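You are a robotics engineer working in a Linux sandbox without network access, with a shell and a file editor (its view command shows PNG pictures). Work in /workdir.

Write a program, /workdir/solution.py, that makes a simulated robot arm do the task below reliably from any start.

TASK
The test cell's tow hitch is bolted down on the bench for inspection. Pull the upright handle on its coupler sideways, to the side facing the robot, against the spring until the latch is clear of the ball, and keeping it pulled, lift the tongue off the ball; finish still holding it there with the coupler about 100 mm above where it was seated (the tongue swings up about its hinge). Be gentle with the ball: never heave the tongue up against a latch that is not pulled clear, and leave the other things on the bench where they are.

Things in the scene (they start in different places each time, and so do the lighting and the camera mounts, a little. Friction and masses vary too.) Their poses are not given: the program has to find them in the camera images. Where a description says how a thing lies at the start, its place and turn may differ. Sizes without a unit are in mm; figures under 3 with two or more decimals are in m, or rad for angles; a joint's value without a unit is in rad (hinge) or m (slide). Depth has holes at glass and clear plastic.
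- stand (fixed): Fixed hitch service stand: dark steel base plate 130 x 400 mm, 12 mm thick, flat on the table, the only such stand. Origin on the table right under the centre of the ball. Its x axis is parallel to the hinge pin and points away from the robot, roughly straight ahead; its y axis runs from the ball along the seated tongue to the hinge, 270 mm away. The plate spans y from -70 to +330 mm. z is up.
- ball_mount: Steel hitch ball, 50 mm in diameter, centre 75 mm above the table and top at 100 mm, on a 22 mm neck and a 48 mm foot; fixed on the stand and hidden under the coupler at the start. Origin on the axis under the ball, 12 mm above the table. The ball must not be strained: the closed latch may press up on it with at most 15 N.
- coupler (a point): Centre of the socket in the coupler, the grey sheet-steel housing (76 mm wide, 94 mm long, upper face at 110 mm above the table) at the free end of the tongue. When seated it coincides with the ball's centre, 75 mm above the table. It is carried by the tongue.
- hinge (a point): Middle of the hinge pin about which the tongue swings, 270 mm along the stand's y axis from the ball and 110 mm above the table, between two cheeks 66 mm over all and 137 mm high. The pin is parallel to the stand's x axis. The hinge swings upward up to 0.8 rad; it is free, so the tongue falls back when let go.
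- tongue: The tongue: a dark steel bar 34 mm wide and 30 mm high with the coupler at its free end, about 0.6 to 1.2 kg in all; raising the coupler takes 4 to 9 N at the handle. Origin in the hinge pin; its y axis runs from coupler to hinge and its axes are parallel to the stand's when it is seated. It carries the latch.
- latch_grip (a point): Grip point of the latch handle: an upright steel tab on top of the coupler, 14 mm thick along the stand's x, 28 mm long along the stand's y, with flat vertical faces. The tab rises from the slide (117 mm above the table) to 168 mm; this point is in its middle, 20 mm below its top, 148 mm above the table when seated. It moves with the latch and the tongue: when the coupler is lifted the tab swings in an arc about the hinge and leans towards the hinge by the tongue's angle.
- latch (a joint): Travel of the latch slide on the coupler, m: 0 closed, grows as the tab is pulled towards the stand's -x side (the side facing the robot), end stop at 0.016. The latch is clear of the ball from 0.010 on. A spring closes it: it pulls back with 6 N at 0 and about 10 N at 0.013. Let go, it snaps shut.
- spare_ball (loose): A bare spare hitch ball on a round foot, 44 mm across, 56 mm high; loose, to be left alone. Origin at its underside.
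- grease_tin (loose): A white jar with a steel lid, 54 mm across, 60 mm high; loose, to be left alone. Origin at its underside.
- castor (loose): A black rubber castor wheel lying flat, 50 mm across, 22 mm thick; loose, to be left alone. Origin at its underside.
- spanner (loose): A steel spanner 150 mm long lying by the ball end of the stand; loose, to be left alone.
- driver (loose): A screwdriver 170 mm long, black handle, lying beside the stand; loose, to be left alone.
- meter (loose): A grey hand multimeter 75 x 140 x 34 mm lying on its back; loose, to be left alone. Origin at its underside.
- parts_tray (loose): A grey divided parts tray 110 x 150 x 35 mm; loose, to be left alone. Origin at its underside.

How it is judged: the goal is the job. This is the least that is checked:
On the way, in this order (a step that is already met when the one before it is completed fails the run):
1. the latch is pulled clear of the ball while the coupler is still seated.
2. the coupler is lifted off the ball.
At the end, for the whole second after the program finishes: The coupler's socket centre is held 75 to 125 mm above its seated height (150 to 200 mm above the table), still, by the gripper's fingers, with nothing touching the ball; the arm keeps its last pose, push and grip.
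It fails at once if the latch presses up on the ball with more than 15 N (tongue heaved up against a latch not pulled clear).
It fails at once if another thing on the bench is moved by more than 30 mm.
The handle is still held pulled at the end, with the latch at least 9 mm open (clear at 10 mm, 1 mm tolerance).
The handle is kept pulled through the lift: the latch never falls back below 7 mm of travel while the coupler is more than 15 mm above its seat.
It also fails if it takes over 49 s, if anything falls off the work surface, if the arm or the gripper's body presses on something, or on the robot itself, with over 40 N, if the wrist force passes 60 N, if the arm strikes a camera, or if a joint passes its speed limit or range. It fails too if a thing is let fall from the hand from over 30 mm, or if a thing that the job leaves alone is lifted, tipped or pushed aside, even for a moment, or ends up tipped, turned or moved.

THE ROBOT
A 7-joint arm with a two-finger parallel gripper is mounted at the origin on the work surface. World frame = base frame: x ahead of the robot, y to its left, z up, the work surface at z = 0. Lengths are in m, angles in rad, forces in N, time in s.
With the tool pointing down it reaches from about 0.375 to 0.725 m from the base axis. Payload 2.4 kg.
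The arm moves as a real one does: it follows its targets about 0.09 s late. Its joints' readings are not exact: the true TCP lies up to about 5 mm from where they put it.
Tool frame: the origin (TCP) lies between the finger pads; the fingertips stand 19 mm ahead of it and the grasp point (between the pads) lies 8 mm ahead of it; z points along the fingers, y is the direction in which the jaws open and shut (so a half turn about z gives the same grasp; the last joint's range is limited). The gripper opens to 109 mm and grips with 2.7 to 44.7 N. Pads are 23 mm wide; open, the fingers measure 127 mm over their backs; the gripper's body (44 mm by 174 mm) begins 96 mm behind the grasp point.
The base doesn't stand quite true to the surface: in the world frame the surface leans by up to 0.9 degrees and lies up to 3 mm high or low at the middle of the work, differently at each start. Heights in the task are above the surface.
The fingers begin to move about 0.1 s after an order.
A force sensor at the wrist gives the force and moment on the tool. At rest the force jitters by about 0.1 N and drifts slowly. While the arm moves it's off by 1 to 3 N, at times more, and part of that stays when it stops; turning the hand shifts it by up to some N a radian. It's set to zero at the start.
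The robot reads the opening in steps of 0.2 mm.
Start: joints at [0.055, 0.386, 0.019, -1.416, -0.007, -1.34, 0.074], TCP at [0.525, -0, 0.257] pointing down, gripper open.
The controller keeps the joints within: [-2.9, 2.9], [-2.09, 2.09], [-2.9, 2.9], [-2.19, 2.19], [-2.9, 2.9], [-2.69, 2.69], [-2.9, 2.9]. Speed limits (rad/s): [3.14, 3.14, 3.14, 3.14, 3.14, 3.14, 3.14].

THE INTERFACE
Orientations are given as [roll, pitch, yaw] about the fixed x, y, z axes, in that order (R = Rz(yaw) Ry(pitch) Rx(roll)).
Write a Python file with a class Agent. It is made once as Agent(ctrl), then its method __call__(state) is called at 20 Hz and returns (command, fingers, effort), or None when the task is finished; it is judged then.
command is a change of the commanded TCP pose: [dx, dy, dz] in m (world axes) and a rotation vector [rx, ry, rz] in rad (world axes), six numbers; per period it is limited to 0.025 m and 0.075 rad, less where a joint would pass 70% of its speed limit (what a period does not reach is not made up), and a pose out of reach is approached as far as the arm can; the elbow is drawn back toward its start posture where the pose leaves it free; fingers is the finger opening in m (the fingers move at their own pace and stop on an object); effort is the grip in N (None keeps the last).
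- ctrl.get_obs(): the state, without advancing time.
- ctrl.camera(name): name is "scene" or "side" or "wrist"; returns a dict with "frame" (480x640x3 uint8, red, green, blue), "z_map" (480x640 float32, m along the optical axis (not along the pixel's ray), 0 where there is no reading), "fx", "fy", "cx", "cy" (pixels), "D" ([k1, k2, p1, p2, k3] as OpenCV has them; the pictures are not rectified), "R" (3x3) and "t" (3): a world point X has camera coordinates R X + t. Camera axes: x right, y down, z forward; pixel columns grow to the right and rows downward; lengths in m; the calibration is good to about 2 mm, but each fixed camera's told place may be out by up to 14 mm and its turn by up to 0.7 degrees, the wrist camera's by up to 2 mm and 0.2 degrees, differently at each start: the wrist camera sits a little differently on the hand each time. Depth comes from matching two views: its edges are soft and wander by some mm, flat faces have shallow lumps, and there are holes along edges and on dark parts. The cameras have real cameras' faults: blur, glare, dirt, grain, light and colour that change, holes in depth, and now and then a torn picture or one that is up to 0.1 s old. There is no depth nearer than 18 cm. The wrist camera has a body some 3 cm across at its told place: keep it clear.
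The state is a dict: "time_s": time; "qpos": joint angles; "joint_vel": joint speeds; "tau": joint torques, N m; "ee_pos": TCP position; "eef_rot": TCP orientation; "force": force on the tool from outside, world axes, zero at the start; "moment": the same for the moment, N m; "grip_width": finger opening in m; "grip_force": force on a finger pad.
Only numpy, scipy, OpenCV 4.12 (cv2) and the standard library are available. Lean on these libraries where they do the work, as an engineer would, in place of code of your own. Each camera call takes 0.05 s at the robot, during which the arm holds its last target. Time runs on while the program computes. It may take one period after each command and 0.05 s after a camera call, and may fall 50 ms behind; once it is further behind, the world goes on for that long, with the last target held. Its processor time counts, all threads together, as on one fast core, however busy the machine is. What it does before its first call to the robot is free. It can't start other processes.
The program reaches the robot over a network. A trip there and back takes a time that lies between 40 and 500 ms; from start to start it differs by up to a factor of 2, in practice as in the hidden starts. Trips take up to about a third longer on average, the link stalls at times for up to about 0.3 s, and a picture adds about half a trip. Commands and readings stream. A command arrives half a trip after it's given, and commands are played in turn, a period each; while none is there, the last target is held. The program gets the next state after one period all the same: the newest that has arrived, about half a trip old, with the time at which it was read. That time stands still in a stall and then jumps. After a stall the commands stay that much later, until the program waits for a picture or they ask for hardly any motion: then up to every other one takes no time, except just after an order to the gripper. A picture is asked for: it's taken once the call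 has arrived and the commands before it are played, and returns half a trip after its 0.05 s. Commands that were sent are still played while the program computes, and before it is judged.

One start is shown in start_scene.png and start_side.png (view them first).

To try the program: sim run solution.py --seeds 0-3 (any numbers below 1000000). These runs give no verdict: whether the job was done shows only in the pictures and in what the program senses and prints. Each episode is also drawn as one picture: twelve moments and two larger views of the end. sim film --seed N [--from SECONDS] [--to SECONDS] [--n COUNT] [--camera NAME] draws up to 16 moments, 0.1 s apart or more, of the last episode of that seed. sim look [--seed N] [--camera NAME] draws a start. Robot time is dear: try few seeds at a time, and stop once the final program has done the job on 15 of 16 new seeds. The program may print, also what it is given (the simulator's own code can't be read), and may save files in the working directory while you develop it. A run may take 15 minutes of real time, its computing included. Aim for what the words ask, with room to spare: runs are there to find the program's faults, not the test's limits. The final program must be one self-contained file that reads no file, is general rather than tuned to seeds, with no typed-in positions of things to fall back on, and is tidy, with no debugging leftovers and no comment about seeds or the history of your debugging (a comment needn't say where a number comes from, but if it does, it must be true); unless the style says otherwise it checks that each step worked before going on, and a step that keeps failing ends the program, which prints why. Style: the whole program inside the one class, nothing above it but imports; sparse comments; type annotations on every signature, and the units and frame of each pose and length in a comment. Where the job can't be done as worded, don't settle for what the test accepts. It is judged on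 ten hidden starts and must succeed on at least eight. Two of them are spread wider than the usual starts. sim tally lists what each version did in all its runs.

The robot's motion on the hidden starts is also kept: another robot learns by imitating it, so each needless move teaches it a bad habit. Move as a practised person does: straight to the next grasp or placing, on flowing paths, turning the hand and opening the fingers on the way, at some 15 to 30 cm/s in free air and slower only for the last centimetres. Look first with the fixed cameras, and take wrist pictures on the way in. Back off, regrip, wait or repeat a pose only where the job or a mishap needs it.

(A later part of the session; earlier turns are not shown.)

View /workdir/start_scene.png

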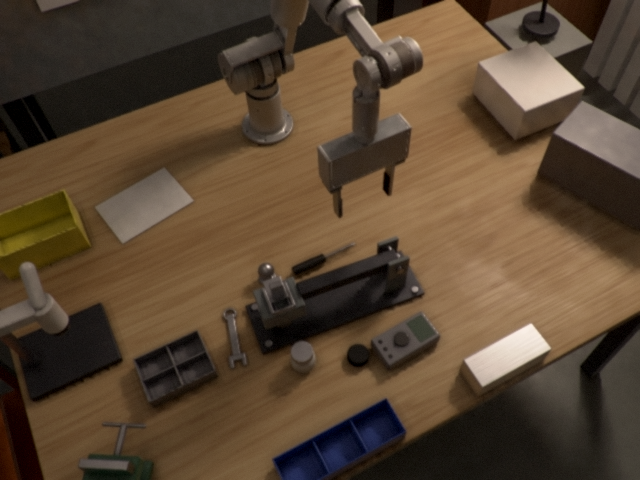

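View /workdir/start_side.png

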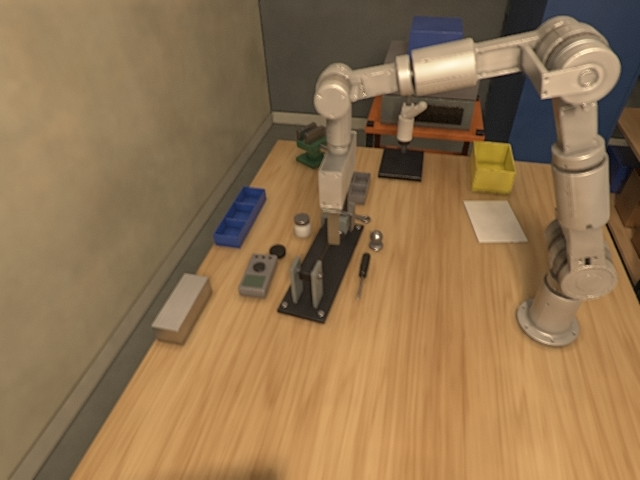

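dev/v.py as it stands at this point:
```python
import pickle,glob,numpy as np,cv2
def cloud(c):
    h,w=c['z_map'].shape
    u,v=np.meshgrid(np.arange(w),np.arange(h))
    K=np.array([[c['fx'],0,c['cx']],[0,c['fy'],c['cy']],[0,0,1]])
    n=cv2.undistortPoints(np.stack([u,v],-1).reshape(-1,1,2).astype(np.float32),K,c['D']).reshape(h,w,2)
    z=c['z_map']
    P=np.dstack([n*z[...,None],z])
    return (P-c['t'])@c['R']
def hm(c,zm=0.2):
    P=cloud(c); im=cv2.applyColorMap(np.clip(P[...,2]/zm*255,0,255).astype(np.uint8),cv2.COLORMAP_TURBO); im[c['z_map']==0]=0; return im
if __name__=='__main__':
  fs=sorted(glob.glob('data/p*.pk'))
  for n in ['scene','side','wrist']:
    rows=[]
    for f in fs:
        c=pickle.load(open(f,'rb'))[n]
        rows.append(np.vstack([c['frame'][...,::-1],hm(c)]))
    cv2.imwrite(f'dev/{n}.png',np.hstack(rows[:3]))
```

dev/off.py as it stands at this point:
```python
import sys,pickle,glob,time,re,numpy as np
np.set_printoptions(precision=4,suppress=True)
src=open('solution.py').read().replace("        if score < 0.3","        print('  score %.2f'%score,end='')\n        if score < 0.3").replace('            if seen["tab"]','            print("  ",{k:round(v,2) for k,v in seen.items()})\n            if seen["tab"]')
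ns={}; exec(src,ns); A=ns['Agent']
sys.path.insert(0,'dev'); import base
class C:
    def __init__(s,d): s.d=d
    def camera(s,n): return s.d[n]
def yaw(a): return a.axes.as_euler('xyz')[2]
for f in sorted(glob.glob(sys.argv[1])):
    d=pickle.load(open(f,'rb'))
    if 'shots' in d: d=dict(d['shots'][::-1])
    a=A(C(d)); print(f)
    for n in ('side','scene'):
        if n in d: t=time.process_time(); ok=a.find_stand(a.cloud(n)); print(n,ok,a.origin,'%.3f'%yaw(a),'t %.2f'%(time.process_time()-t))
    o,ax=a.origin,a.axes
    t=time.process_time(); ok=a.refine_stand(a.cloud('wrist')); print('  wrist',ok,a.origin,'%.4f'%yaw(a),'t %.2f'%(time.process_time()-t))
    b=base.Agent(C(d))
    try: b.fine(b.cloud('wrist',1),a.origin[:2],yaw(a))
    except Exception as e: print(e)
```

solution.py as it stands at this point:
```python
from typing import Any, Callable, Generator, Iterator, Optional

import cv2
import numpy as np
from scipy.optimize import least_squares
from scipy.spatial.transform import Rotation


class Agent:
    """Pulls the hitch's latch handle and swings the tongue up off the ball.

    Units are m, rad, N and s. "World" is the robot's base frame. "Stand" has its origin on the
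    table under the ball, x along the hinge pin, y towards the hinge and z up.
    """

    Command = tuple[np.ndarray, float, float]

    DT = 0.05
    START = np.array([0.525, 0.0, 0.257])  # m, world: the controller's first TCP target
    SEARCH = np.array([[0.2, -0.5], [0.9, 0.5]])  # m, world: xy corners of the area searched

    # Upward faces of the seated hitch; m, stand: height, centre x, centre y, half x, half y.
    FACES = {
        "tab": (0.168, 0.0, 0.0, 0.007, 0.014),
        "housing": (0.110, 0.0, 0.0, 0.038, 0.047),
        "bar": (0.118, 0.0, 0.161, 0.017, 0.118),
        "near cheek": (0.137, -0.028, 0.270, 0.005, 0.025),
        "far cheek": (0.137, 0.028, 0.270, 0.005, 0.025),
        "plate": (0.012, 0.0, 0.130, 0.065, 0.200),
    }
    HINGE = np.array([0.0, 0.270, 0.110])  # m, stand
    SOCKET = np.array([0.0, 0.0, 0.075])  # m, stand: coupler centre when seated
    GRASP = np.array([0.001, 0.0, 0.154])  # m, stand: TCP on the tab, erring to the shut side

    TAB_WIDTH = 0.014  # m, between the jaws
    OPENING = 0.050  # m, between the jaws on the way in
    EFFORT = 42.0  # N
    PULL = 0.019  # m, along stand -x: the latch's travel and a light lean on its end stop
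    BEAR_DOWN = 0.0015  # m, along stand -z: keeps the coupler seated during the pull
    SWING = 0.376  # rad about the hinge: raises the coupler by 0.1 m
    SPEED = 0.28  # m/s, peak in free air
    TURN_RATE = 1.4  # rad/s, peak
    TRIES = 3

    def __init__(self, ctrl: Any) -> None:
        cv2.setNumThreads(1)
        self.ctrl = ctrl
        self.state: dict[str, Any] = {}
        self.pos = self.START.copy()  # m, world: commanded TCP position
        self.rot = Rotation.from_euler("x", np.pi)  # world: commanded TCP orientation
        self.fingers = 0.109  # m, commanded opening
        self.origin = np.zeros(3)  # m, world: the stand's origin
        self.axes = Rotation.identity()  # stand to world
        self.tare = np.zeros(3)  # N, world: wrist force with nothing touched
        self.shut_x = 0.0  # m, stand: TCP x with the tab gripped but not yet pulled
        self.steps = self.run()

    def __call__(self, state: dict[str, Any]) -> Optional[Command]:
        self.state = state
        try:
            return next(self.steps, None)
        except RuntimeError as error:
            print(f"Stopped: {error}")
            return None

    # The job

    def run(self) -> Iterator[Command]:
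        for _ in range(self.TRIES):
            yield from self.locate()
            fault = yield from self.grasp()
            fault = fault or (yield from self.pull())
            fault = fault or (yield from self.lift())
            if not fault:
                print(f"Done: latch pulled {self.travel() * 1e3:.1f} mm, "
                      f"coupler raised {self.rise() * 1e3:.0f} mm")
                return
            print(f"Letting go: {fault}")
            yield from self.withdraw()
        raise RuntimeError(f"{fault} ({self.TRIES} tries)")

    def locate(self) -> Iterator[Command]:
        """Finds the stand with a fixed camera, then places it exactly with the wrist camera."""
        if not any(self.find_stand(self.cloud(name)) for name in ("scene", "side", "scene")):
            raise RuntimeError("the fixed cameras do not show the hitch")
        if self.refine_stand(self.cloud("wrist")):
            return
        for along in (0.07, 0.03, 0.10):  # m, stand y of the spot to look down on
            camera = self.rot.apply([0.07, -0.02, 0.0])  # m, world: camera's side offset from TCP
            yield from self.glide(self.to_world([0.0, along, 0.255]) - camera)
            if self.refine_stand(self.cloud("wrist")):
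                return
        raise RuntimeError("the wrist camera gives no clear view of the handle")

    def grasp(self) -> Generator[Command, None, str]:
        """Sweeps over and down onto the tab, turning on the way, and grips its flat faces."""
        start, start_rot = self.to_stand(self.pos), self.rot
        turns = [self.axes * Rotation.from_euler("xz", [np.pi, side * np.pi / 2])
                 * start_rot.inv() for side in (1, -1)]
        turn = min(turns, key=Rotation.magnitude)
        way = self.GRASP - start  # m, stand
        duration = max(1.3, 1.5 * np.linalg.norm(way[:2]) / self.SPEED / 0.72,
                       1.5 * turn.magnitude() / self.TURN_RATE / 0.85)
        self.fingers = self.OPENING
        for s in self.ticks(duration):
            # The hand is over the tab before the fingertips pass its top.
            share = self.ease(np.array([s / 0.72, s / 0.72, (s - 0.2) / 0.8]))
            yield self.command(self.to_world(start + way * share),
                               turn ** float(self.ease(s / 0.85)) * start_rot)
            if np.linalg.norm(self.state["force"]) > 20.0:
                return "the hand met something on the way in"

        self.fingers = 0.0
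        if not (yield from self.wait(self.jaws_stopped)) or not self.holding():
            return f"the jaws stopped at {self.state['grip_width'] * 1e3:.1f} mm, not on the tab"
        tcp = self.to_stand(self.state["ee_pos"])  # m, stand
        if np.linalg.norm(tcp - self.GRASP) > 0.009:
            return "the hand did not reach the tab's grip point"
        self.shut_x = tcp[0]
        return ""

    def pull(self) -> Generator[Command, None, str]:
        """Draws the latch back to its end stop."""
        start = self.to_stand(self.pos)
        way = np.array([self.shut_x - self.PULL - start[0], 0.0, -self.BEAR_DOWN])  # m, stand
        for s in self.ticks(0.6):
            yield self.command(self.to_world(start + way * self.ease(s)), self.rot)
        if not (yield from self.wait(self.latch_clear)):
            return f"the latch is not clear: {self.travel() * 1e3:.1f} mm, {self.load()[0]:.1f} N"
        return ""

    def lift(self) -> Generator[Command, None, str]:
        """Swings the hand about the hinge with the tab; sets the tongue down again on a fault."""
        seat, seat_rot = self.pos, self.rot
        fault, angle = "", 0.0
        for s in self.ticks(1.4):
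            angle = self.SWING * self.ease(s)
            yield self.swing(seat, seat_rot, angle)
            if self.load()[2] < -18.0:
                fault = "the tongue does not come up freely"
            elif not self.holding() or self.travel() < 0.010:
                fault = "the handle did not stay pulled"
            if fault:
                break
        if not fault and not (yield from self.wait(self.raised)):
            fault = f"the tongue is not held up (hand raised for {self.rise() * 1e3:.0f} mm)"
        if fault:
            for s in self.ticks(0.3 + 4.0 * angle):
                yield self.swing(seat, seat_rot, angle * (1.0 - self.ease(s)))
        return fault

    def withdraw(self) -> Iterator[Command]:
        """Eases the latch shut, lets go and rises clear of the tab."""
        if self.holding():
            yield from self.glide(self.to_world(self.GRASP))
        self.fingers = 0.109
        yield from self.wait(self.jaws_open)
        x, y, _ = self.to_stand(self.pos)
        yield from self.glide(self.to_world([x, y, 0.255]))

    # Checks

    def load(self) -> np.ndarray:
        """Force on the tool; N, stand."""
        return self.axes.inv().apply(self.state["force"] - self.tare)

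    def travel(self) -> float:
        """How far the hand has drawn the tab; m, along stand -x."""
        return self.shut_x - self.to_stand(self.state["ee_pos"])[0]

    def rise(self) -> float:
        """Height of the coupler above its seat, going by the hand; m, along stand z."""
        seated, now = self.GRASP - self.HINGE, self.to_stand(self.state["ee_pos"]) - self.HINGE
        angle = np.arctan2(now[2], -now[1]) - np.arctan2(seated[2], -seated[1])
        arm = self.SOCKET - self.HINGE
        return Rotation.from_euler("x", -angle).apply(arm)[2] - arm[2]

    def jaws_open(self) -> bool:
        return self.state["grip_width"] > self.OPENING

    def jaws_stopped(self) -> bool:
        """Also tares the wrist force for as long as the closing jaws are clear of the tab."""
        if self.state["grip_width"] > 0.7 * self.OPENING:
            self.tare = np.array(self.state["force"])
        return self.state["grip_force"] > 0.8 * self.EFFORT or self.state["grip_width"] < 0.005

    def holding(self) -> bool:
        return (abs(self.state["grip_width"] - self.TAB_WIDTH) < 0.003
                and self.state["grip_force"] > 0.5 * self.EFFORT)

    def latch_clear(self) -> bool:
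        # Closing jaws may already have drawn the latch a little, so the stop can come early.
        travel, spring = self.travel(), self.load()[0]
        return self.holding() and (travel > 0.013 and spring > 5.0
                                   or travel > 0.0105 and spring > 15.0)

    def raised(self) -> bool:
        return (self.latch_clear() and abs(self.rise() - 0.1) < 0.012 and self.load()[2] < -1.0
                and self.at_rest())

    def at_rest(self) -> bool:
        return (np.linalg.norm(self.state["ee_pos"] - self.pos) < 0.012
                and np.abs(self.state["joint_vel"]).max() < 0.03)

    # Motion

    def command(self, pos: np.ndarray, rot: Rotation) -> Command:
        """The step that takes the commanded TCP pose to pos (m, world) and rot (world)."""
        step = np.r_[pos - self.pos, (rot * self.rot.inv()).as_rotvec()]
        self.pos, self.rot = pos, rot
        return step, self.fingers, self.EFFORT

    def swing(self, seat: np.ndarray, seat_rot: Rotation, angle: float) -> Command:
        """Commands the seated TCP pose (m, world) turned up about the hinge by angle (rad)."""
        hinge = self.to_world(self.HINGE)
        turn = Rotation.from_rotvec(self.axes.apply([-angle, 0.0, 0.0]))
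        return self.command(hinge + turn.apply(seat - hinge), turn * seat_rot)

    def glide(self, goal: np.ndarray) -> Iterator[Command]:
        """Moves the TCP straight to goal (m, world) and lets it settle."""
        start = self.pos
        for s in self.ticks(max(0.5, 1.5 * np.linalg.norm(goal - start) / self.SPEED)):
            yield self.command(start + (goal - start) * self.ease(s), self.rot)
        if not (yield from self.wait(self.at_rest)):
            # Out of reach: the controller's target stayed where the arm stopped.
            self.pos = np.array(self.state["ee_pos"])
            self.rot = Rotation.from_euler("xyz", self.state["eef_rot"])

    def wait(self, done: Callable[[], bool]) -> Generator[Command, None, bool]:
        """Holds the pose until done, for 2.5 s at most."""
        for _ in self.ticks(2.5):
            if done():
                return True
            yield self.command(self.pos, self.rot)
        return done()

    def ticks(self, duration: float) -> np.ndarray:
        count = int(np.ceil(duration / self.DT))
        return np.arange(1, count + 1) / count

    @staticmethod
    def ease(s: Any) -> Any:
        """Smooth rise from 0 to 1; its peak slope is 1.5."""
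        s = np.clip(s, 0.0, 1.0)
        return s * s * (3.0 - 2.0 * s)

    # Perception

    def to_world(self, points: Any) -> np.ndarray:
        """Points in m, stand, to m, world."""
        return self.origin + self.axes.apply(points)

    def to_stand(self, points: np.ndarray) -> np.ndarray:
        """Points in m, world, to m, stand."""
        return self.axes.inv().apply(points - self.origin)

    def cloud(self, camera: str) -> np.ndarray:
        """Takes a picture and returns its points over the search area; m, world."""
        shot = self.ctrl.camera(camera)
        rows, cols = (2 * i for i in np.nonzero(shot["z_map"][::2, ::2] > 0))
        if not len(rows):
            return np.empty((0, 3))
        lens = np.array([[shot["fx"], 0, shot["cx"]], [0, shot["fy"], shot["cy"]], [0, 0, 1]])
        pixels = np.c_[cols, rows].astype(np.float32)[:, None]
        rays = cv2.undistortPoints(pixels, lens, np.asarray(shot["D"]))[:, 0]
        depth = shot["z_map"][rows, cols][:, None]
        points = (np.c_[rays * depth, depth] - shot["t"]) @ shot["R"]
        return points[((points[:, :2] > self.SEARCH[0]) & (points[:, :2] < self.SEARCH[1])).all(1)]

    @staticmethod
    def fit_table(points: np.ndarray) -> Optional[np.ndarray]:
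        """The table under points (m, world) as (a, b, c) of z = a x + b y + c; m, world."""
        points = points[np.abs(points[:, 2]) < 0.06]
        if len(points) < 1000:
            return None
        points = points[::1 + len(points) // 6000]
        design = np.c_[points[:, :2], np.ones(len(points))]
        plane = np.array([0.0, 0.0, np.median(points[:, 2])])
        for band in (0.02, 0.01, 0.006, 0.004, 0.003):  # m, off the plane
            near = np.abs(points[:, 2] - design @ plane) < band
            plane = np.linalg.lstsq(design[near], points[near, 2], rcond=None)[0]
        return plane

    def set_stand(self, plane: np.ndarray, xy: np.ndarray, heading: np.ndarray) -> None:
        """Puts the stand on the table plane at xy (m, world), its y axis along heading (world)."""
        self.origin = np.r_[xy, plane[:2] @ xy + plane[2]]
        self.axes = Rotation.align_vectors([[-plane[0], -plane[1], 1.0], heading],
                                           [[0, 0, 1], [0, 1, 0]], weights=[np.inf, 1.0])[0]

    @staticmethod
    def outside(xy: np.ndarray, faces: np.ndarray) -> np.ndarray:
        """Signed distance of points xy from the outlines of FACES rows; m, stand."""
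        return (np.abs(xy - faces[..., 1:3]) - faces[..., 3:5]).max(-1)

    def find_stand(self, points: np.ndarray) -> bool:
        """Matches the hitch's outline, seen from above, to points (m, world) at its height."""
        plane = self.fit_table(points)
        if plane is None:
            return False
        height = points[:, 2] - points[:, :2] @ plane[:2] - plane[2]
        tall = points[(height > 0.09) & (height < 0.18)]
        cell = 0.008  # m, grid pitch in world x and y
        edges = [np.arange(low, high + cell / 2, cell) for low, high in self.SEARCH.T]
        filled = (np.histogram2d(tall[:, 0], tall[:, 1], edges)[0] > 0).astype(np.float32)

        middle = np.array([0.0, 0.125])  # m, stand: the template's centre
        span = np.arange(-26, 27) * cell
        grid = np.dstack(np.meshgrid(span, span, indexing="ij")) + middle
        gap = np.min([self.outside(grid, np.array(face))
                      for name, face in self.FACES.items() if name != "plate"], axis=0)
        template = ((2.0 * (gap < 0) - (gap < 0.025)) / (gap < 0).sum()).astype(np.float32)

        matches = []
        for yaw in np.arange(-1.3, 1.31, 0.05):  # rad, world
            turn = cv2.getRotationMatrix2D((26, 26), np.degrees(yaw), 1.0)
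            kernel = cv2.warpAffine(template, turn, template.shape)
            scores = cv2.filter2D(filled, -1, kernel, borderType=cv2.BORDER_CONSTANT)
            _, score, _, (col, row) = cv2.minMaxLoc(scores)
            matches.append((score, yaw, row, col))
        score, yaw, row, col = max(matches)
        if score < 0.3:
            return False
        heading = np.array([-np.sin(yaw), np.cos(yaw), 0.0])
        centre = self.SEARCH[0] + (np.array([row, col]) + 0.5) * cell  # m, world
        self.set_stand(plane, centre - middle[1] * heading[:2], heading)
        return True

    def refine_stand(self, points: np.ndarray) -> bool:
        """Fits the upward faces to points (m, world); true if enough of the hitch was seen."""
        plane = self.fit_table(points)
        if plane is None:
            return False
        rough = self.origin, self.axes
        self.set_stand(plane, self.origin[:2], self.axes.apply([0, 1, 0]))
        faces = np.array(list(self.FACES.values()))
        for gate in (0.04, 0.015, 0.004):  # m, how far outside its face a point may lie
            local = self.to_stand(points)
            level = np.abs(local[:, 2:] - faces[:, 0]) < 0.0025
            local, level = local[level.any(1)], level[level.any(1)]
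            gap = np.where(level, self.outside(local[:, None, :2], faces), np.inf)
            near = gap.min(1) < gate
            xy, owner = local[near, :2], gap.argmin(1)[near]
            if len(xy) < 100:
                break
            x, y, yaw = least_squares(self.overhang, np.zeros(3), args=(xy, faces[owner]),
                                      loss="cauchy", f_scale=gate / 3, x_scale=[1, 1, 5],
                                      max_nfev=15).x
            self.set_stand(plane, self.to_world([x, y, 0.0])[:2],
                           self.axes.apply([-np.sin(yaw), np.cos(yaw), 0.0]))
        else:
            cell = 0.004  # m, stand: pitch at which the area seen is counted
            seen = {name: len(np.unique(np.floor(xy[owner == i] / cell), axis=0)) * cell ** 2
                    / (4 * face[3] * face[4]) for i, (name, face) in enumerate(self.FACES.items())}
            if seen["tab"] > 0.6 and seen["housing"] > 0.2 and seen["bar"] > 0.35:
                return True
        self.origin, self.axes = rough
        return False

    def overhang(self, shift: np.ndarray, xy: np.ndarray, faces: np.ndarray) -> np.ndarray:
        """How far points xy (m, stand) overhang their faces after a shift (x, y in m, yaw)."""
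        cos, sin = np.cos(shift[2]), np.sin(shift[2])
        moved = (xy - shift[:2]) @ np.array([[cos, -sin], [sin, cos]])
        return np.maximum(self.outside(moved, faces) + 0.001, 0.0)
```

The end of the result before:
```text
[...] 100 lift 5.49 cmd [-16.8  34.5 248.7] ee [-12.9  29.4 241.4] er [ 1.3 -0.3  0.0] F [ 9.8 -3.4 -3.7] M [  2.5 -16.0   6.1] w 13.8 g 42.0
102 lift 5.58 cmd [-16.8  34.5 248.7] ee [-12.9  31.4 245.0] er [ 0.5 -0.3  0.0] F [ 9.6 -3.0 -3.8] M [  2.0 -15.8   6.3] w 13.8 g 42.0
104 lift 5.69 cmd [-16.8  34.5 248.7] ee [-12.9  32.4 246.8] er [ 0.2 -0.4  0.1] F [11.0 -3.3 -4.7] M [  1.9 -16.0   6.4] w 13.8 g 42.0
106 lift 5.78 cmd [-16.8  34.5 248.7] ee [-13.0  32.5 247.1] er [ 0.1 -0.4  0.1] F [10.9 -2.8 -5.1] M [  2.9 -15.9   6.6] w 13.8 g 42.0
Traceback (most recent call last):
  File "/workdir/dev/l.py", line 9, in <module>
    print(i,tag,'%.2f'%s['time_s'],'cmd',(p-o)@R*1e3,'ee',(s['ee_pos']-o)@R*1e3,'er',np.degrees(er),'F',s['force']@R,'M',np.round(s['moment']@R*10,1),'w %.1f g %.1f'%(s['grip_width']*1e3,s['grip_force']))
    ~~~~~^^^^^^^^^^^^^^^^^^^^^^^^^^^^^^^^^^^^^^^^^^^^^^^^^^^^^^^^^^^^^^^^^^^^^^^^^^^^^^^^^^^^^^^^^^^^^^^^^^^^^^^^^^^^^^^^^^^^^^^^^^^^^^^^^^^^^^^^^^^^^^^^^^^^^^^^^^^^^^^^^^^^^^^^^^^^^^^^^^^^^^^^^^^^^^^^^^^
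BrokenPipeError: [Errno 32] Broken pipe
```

```bash
cd /workdir; python3 - <<'E'
s=open('solution.py').read()
a=s.index('    def pull('); b=s.index('    # Checks')
s=s[:a]+'''    def pull(self) -> Generator[Command, None, str]:
        """Draws the latch back towards its end stop, bearing down a little."""
        start = self.to_stand(self.pos)
        way = self.gripped - start - [self.PULL, 0.0, self.BEAR_DOWN]  # m, stand
        for s in self.ticks(0.6):
            share = self.ease(np.array([s, 3.0 * s, 3.0 * s]))
            yield self.command(self.to_world(start + way * share), self.rot)
        for _ in self.ticks(3.0):
            if self.latch_clear():
                return ""
            if not self.holding() or self.load()[0] > 28.0:
                break
            # Readings come late: add to the pull only once they show the latch on its way.
            yield self.command(self.pos + self.creep(self.travel() > 0.004), self.rot)
        return f"the latch is not clear: {self.travel() * 1e3:.1f} mm, {self.load()[0]:.1f} N"

    def lift(self) -> Generator[Command, None, str]:
        """Swings the hand about the hinge with the tab; sets the tongue down again on a fault."""
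        seat, seat_rot = self.pos, self.rot  # m, world: TCP pose with the coupler seated
        fault, angle = "", 0.0
        for s in self.ticks(1.4):
            angle = self.SWING * self.ease(s)
            seat = seat + self.creep(not self.latch_clear())
            yield self.swing(seat, seat_rot, angle)
            if self.load()[2] < -18.0:
                fault = "the tongue does not come up freely"
            elif not self.holding() or self.travel() < 0.009:
                fault = "the handle did not stay pulled"
            if fault:
                break
        if not fault:
            for _ in self.ticks(3.0):
                if self.raised():
                    return ""
                seat = seat + self.creep(not self.latch_clear())
                yield self.swing(seat, seat_rot, angle)
            fault = f"the tongue is not held up (hand at a rise of {self.rise() * 1e3:.0f} mm)"
        for s in self.ticks(0.3 + 4.0 * angle):
            yield self.swing(seat, seat_rot, angle * (1.0 - self.ease(s)))
        return fault

    def withdraw(self) -> Iterator[Command]:
        """Eases the latch shut, lets go and rises clear of the tab."""
        if self.holding():
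            _, y, z = self.to_stand(self.pos)
            yield from self.glide(self.to_world([self.GRASP[0], y, z - self.BEAR_DOWN]))
        self.fingers = self.WIDE
        yield from self.wait(self.jaws_open)
        x, y, _ = self.to_stand(self.pos)
        yield from self.glide(self.to_world([x, y, self.VIEW_HEIGHT]))

'''+s[b:]
s=s.replace('''    def swing(self''','''    def creep(self, wanted: bool) -> np.ndarray:
        """One period's further pull on the latch, against the arm's give; m, world."""
        more = wanted and self.load()[0] < 20.0
        return self.axes.apply([-self.CREEP * self.DT if more else 0.0, 0.0, 0.0])

    def swing(self''')
s=s.replace('''    PULL = 0.019  # m, along stand -x: the latch's travel and a light lean on its end stop
''','''    PULL = 0.021  # m, along stand -x: the latch's travel plus the arm's give under the spring
    CREEP = 0.008  # m/s, along stand -x
''')
s=s.replace('''    OPENING = 0.050''','''    WIDE = 0.109  # m, between the jaws when fully open
    OPENING = 0.050''').replace('self.fingers = 0.109  #','self.fingers = self.WIDE  #')
s=s.replace('''
    TAB_WIDTH''','''    VIEW_HEIGHT = 0.255  # m, stand z of the TCP for a wrist picture

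    TAB_WIDTH''').replace('[0.0, along, 0.255]','[0.0, along, self.VIEW_HEIGHT]')
s=s.replace('self.shut_x = 0.0  # m, stand: TCP x with','self.gripped = np.zeros(3)  # m, stand: TCP with')
s=s.replace('''        tcp = self.to_stand(self.state["ee_pos"])  # m, stand
        if np.linalg.norm(tcp - self.GRASP) > 0.009:''','''        self.gripped = self.to_stand(self.state["ee_pos"])
        if np.linalg.norm(self.gripped - self.GRASP) > 0.009:''').replace('        self.shut_x = tcp[0]\n','').replace('self.shut_x','self.gripped[0]')
s=s.replace('SWING = 0.376','SWING = 0.380')
open('solution.py','w').write(s)
E
sed -i 's/s.shut_x/s.gripped[0]/' dev/tail.py
cat solution.py dev/tail.py > dev/run.py; sim run dev/run.py --seeds 1,5,6,7,8
```

```text
seed 1: ran (6.59 s, 0.06 s of it while the program computed)
  peaks (forces smoothed over 0.04 s; joint_speed as a share of its limit): {'wrist_N': 12.67, 'joint_speed': 0.45}
  printed:
    stand [ 0.577  -0.0828 -0.0017] rpy [0.01  0.019 0.61 ] pics ['scene', 'wrist']
    grip tcp [  0.3   1.4 153.2] F [-0.8  2.6  3.2] tare [-0.4  0.5  0.2]
    pulled 13.2 F [10.1 -1.5  1.8]
    Done: latch pulled 15.9 mm, coupler raised 101 mm
    ['grasp@0.00', 'pull@2.24', 'lift@3.09', 'end@4.69'] F [10.3 -4.7 -5. ] q [ 0.28  0.36 -0.19 -1.61 -0.3  -1.02  1.2 ]
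    lift travel min/max 13.2 15.9 Fmin [ 9.4 -5.2 -6.2] Fmax [11.3 -1.5  1.9]
seed 5: ran (8.0 s)
  peaks (forces smoothed over 0.04 s; joint_speed as a share of its limit): {'wrist_N': 15.83, 'joint_speed': 0.49}
  printed:
    stand [ 0.5258 -0.1069 -0.0024] rpy [ 0.009  0.009 -0.049] pics ['scene', 'wrist']
    grip tcp [-6.000e-01  1.000e-01  1.537e+02] F [-1.9  0.2  0.5] tare [-0.3 -0.4 -0.1]
    pulled 13.4 F [10.5 -0.9  1.6]
    Done: latch pulled 16.6 mm, coupler raised 101 mm
    ['grasp@0.00', 'pull@3.07', 'lift@4.12', 'end@5.97'] F [14.3 -1.7 -4.9] q [ 0.16  0.39 -0.02 -1.54 -0.37 -1.29 -1.27]
    lift travel min/max 13.4 16.6 Fmin [10.5 -3.1 -5.2] Fmax [14.3 -0.9  1.6]
seed 6: ran (7.83 s)
  peaks (forces smoothed over 0.04 s; joint_speed as a share of its limit): {'wrist_N': 13.56, 'joint_speed': 0.3}
  printed:
    stand [ 0.5283 -0.1931  0.0026] rpy [0.003 0.02  0.095] pics ['scene', 'wrist']
    grip tcp [4.000e-01 1.000e-01 1.532e+02] F [-1.2  0.2 -0.9] tare [-0.  -0.9 -0. ]
    pulled 13.8 F [10.3 -3.  -4.8]
    Done: latch pulled 16.7 mm, coupler raised 102 mm
    ['grasp@0.00', 'pull@2.99', 'lift@3.88', 'end@5.68'] F [12.3 -3.  -4.7] q [ 0.12  0.4  -0.2  -1.54 -0.32 -1.17  1.53]
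    lift travel min/max 13.8 16.7 Fmin [10.3 -4.3 -5.6] Fmax [12.3 -2.  -3.5]
seed 7: ran (7.81 s)
  peaks (forces smoothed over 0.04 s; joint_speed as a share of its limit): {'wrist_N': 19.26, 'joint_speed': 0.53}
  printed:
    stand [ 5.253e-01 -1.622e-01  2.000e-04] rpy [ 0.008  0.005 -0.211] pics ['scene', 'wrist']
    grip tcp [  0.9   0.  153.8] F [ 0.5 -0.6 -1.9] tare [0.4 0.4 0.1]
    pulled 13.6 F [ 9.7 -1.   0.3]
    Done: latch pulled 16.5 mm, coupler raised 101 mm
    ['grasp@0.00', 'pull@2.93', 'lift@3.77', 'end@5.58'] F [16.1 -0.8 -7.9] q [ 0.05  0.44 -0.02 -1.46 -0.36 -1.34 -1.23]
    lift travel min/max 13.6 16.5 Fmin [ 9.7 -2.7 -7.9] Fmax [16.5 -0.8  0.6]
seed 8: ran (8.43 s)
  peaks (forces smoothed over 0.04 s; joint_speed as a share of its limit): {'wrist_N': 12.35, 'joint_speed': 0.32}
  printed:
    stand [ 0.5424  0.0374 -0.0016] rpy [0.003 0.015 0.68 ] pics ['scene', 'wrist', 'wrist']
    grip tcp [  1.    1.1 153.5] F [-0.7  0.3  0.2] tare [ 0.3  0.5 -0.1]
    pulled 13.3 F [ 9.8 -1.6  0.1]
    Done: latch pulled 16.5 mm, coupler raised 102 mm
    ['grasp@1.30', 'pull@3.54', 'lift@4.44', 'end@6.24'] F [10.3 -3.4 -3.7] q [ 0.53  0.31 -0.17 -1.68 -0.35 -1.06  1.41]
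    lift travel min/max 13.3 16.8 Fmin [ 9.2 -3.9 -4.4] Fmax [11.8 -1.5  0.2]
seed 1 drawn, picture: /workdir/pics/film_14_1.png
seed 5 drawn, picture: /workdir/pics/film_14_5.png
seed 6 drawn, picture: /workdir/pics/film_14_6.png
seed 7 drawn, picture: /workdir/pics/film_14_7.png
seed 8 drawn, picture: /workdir/pics/film_14_8.png
5 run
```

```bash
cd /workdir; cat > dev/e.py <<'E'
import sys; sys.path.insert(0,'dev')
from v import *
from scipy.stats import theilslopes
fs=sorted(glob.glob('data/s*.pk'))[-int(sys.argv[1]):]; ims=[]
for f in fs:
    d=pickle.load(open(f,'rb')); R,o=d['R'],d['o']; out=[]
    for n in ('scene','side'):
        c=d['end'][n]; Q=(cloud(c)[c['z_map']>0]-o)@R
        T=Q[(abs(Q[:,2])<.04)&(abs(Q[:,0])<.3)&(abs(Q[:,1]-.12)<.3)]
        for th in (.02,.008,.004):
            A=np.c_[T[:,:2],np.ones(len(T))]; w=np.linalg.lstsq(A,T[:,2],rcond=None)[0]; T=T[abs(T[:,2]-A@w)<th]
        Q[:,2]-=Q[:,:2]@w[:2]+w[2]
        B=Q[(abs(Q[:,0])<.04)&(Q[:,2]>.09)&(Q[:,2]<.21)]; pts=[]
        for y in np.arange(.10,.225,.005):
            z=B[abs(B[:,1]-y)<.0025,2]
            if len(z)>8: pts.append((y,np.percentile(z,75)))
        if len(pts)>8:
            pts=np.array(pts); a=-np.arctan(theilslopes(pts[:,1],pts[:,0])[0]); out.append('%s %.0f mm'%(n,270*np.sin(a)+35*(1-np.cos(a))))
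    print(f,out, 'drift after end %.1f mm'%(1e3*np.linalg.norm(d['last']['ee_pos']-d['log'][-1][1]['ee_pos'])))
    im=d['end']['wrist']['frame'][150:420,200:500,::-1].copy(); ims.append(im)
while len(ims)%5: ims.append(ims[0]*0)
cv2.imwrite('dev/e.png',np.vstack([np.hstack(ims[i:i+5]) for i in range(0,len(ims),5)]))
E
python3 dev/e.py 5; python3 - <<'E'
import sys; sys.path.insert(0,'/workdir/dev')
from v import *
d=pickle.load(open(glob.glob('/workdir/data/s*0.5424.pk')[0],'rb'))
cv2.imwrite('/workdir/dev/w.png',np.hstack([np.vstack([c['frame'][...,::-1],hm(c)]) for n,c in d['shots']]))
E
python3 dev/off.py 'data/s*.pk' | grep -v fine
```

View /workdir/dev/e.png

View /workdir/dev/w.png

```text
data/s1799218539_0.5770.pk ['scene 106 mm', 'side 89 mm'] drift after end 0.3 mm
data/s1799218547_0.5253.pk ['scene 95 mm', 'side 103 mm'] drift after end 0.2 mm
data/s1799218548_0.5258.pk ['scene 109 mm', 'side 102 mm'] drift after end 0.4 mm
data/s1799218548_0.5283.pk ['scene 118 mm', 'side 106 mm'] drift after end 0.4 mm
data/s1799218577_0.5424.pk ['scene 106 mm', 'side 96 mm'] drift after end 0.2 mm
data/s1799218388_0.5394.pk
  score 0.65scene True [ 0.5488 -0.0825 -0.0079] 0.200 t 0.27
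   {'tab': 1.18, 'housing': 0.49, 'bar': 0.98, 'near cheek': 0.64, 'far cheek': 1.12, 'plate': 0.39}
  wrist True [ 0.5394 -0.0833 -0.0035] 0.1710 t 0.22
data/s1799218389_0.5398.pk
  score 0.69scene True [ 0.5498 -0.1328 -0.0032] -0.050 t 0.44
   {'tab': 1.1, 'housing': 0.46, 'bar': 1.03, 'near cheek': 1.22, 'far cheek': 1.18, 'plate': 0.42}
  wrist True [ 0.5398 -0.1482 -0.0032] -0.0833 t 0.22
data/s1799218391_0.5100.pk
  score 0.65scene True [ 0.5088 -0.0505  0.016 ] 0.200 t 0.43
   {'tab': 1.27, 'housing': 0.52, 'bar': 0.68, 'near cheek': 0.16, 'far cheek': 1.15, 'plate': 0.39}
  wrist True [ 0.51   -0.0476 -0.0017] 0.2031 t 0.21
data/s1799218433_0.5786.pk
  score 0.62scene True [ 0.5916 -0.0835 -0.0084] 0.650 t 0.36
   {'tab': 1.14, 'housing': 0.53, 'bar': 0.65, 'near cheek': 0.0, 'far cheek': 0.0, 'plate': 0.38}
  wrist True [ 0.577  -0.0828 -0.0017] 0.6095 t 0.23
data/s1799218539_0.5770.pk
  score 0.62scene True [ 0.5916 -0.0835 -0.0084] 0.650 t 0.47
   {'tab': 1.14, 'housing': 0.53, 'bar': 0.65, 'near cheek': 0.0, 'far cheek': 0.0, 'plate': 0.38}
  wrist True [ 0.577  -0.0828 -0.0017] 0.6095 t 0.22
data/s1799218547_0.5253.pk
  score 0.67scene True [ 0.5232 -0.1545  0.0061] -0.200 t 0.44
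   {'tab': 1.18, 'housing': 0.46, 'bar': 1.02, 'near cheek': 1.15, 'far cheek': 1.12, 'plate': 0.42}
  wrist True [ 0.5253 -0.1622  0.0002] -0.2111 t 0.22
data/s1799218548_0.5258.pk
  score 0.68scene True [ 0.532  -0.117   0.0052] 0.000 t 0.43
   {'tab': 1.14, 'housing': 0.46, 'bar': 1.0, 'near cheek': 1.22, 'far cheek': 1.22, 'plate': 0.42}
  wrist True [ 0.5258 -0.1069 -0.0024] -0.0487 t 0.22
data/s1799218548_0.5283.pk
  score 0.66scene True [ 0.5507 -0.1956  0.0076] 0.150 t 0.44
   {'tab': 1.14, 'housing': 0.45, 'bar': 1.0, 'near cheek': 0.61, 'far cheek': 1.22, 'plate': 0.43}
  wrist True [ 0.5283 -0.1931  0.0026] 0.0946 t 0.21
data/s1799218577_0.5424.pk
  score 0.71scene True [ 0.5645  0.0324 -0.0126] 0.700 t 0.42
   {'tab': 1.18, 'housing': 0.54, 'bar': 0.19, 'near cheek': 0.0, 'far cheek': 0.0, 'plate': 0.27}
  wrist False [ 0.5645  0.0324 -0.0126] 0.7000 t 0.17
```

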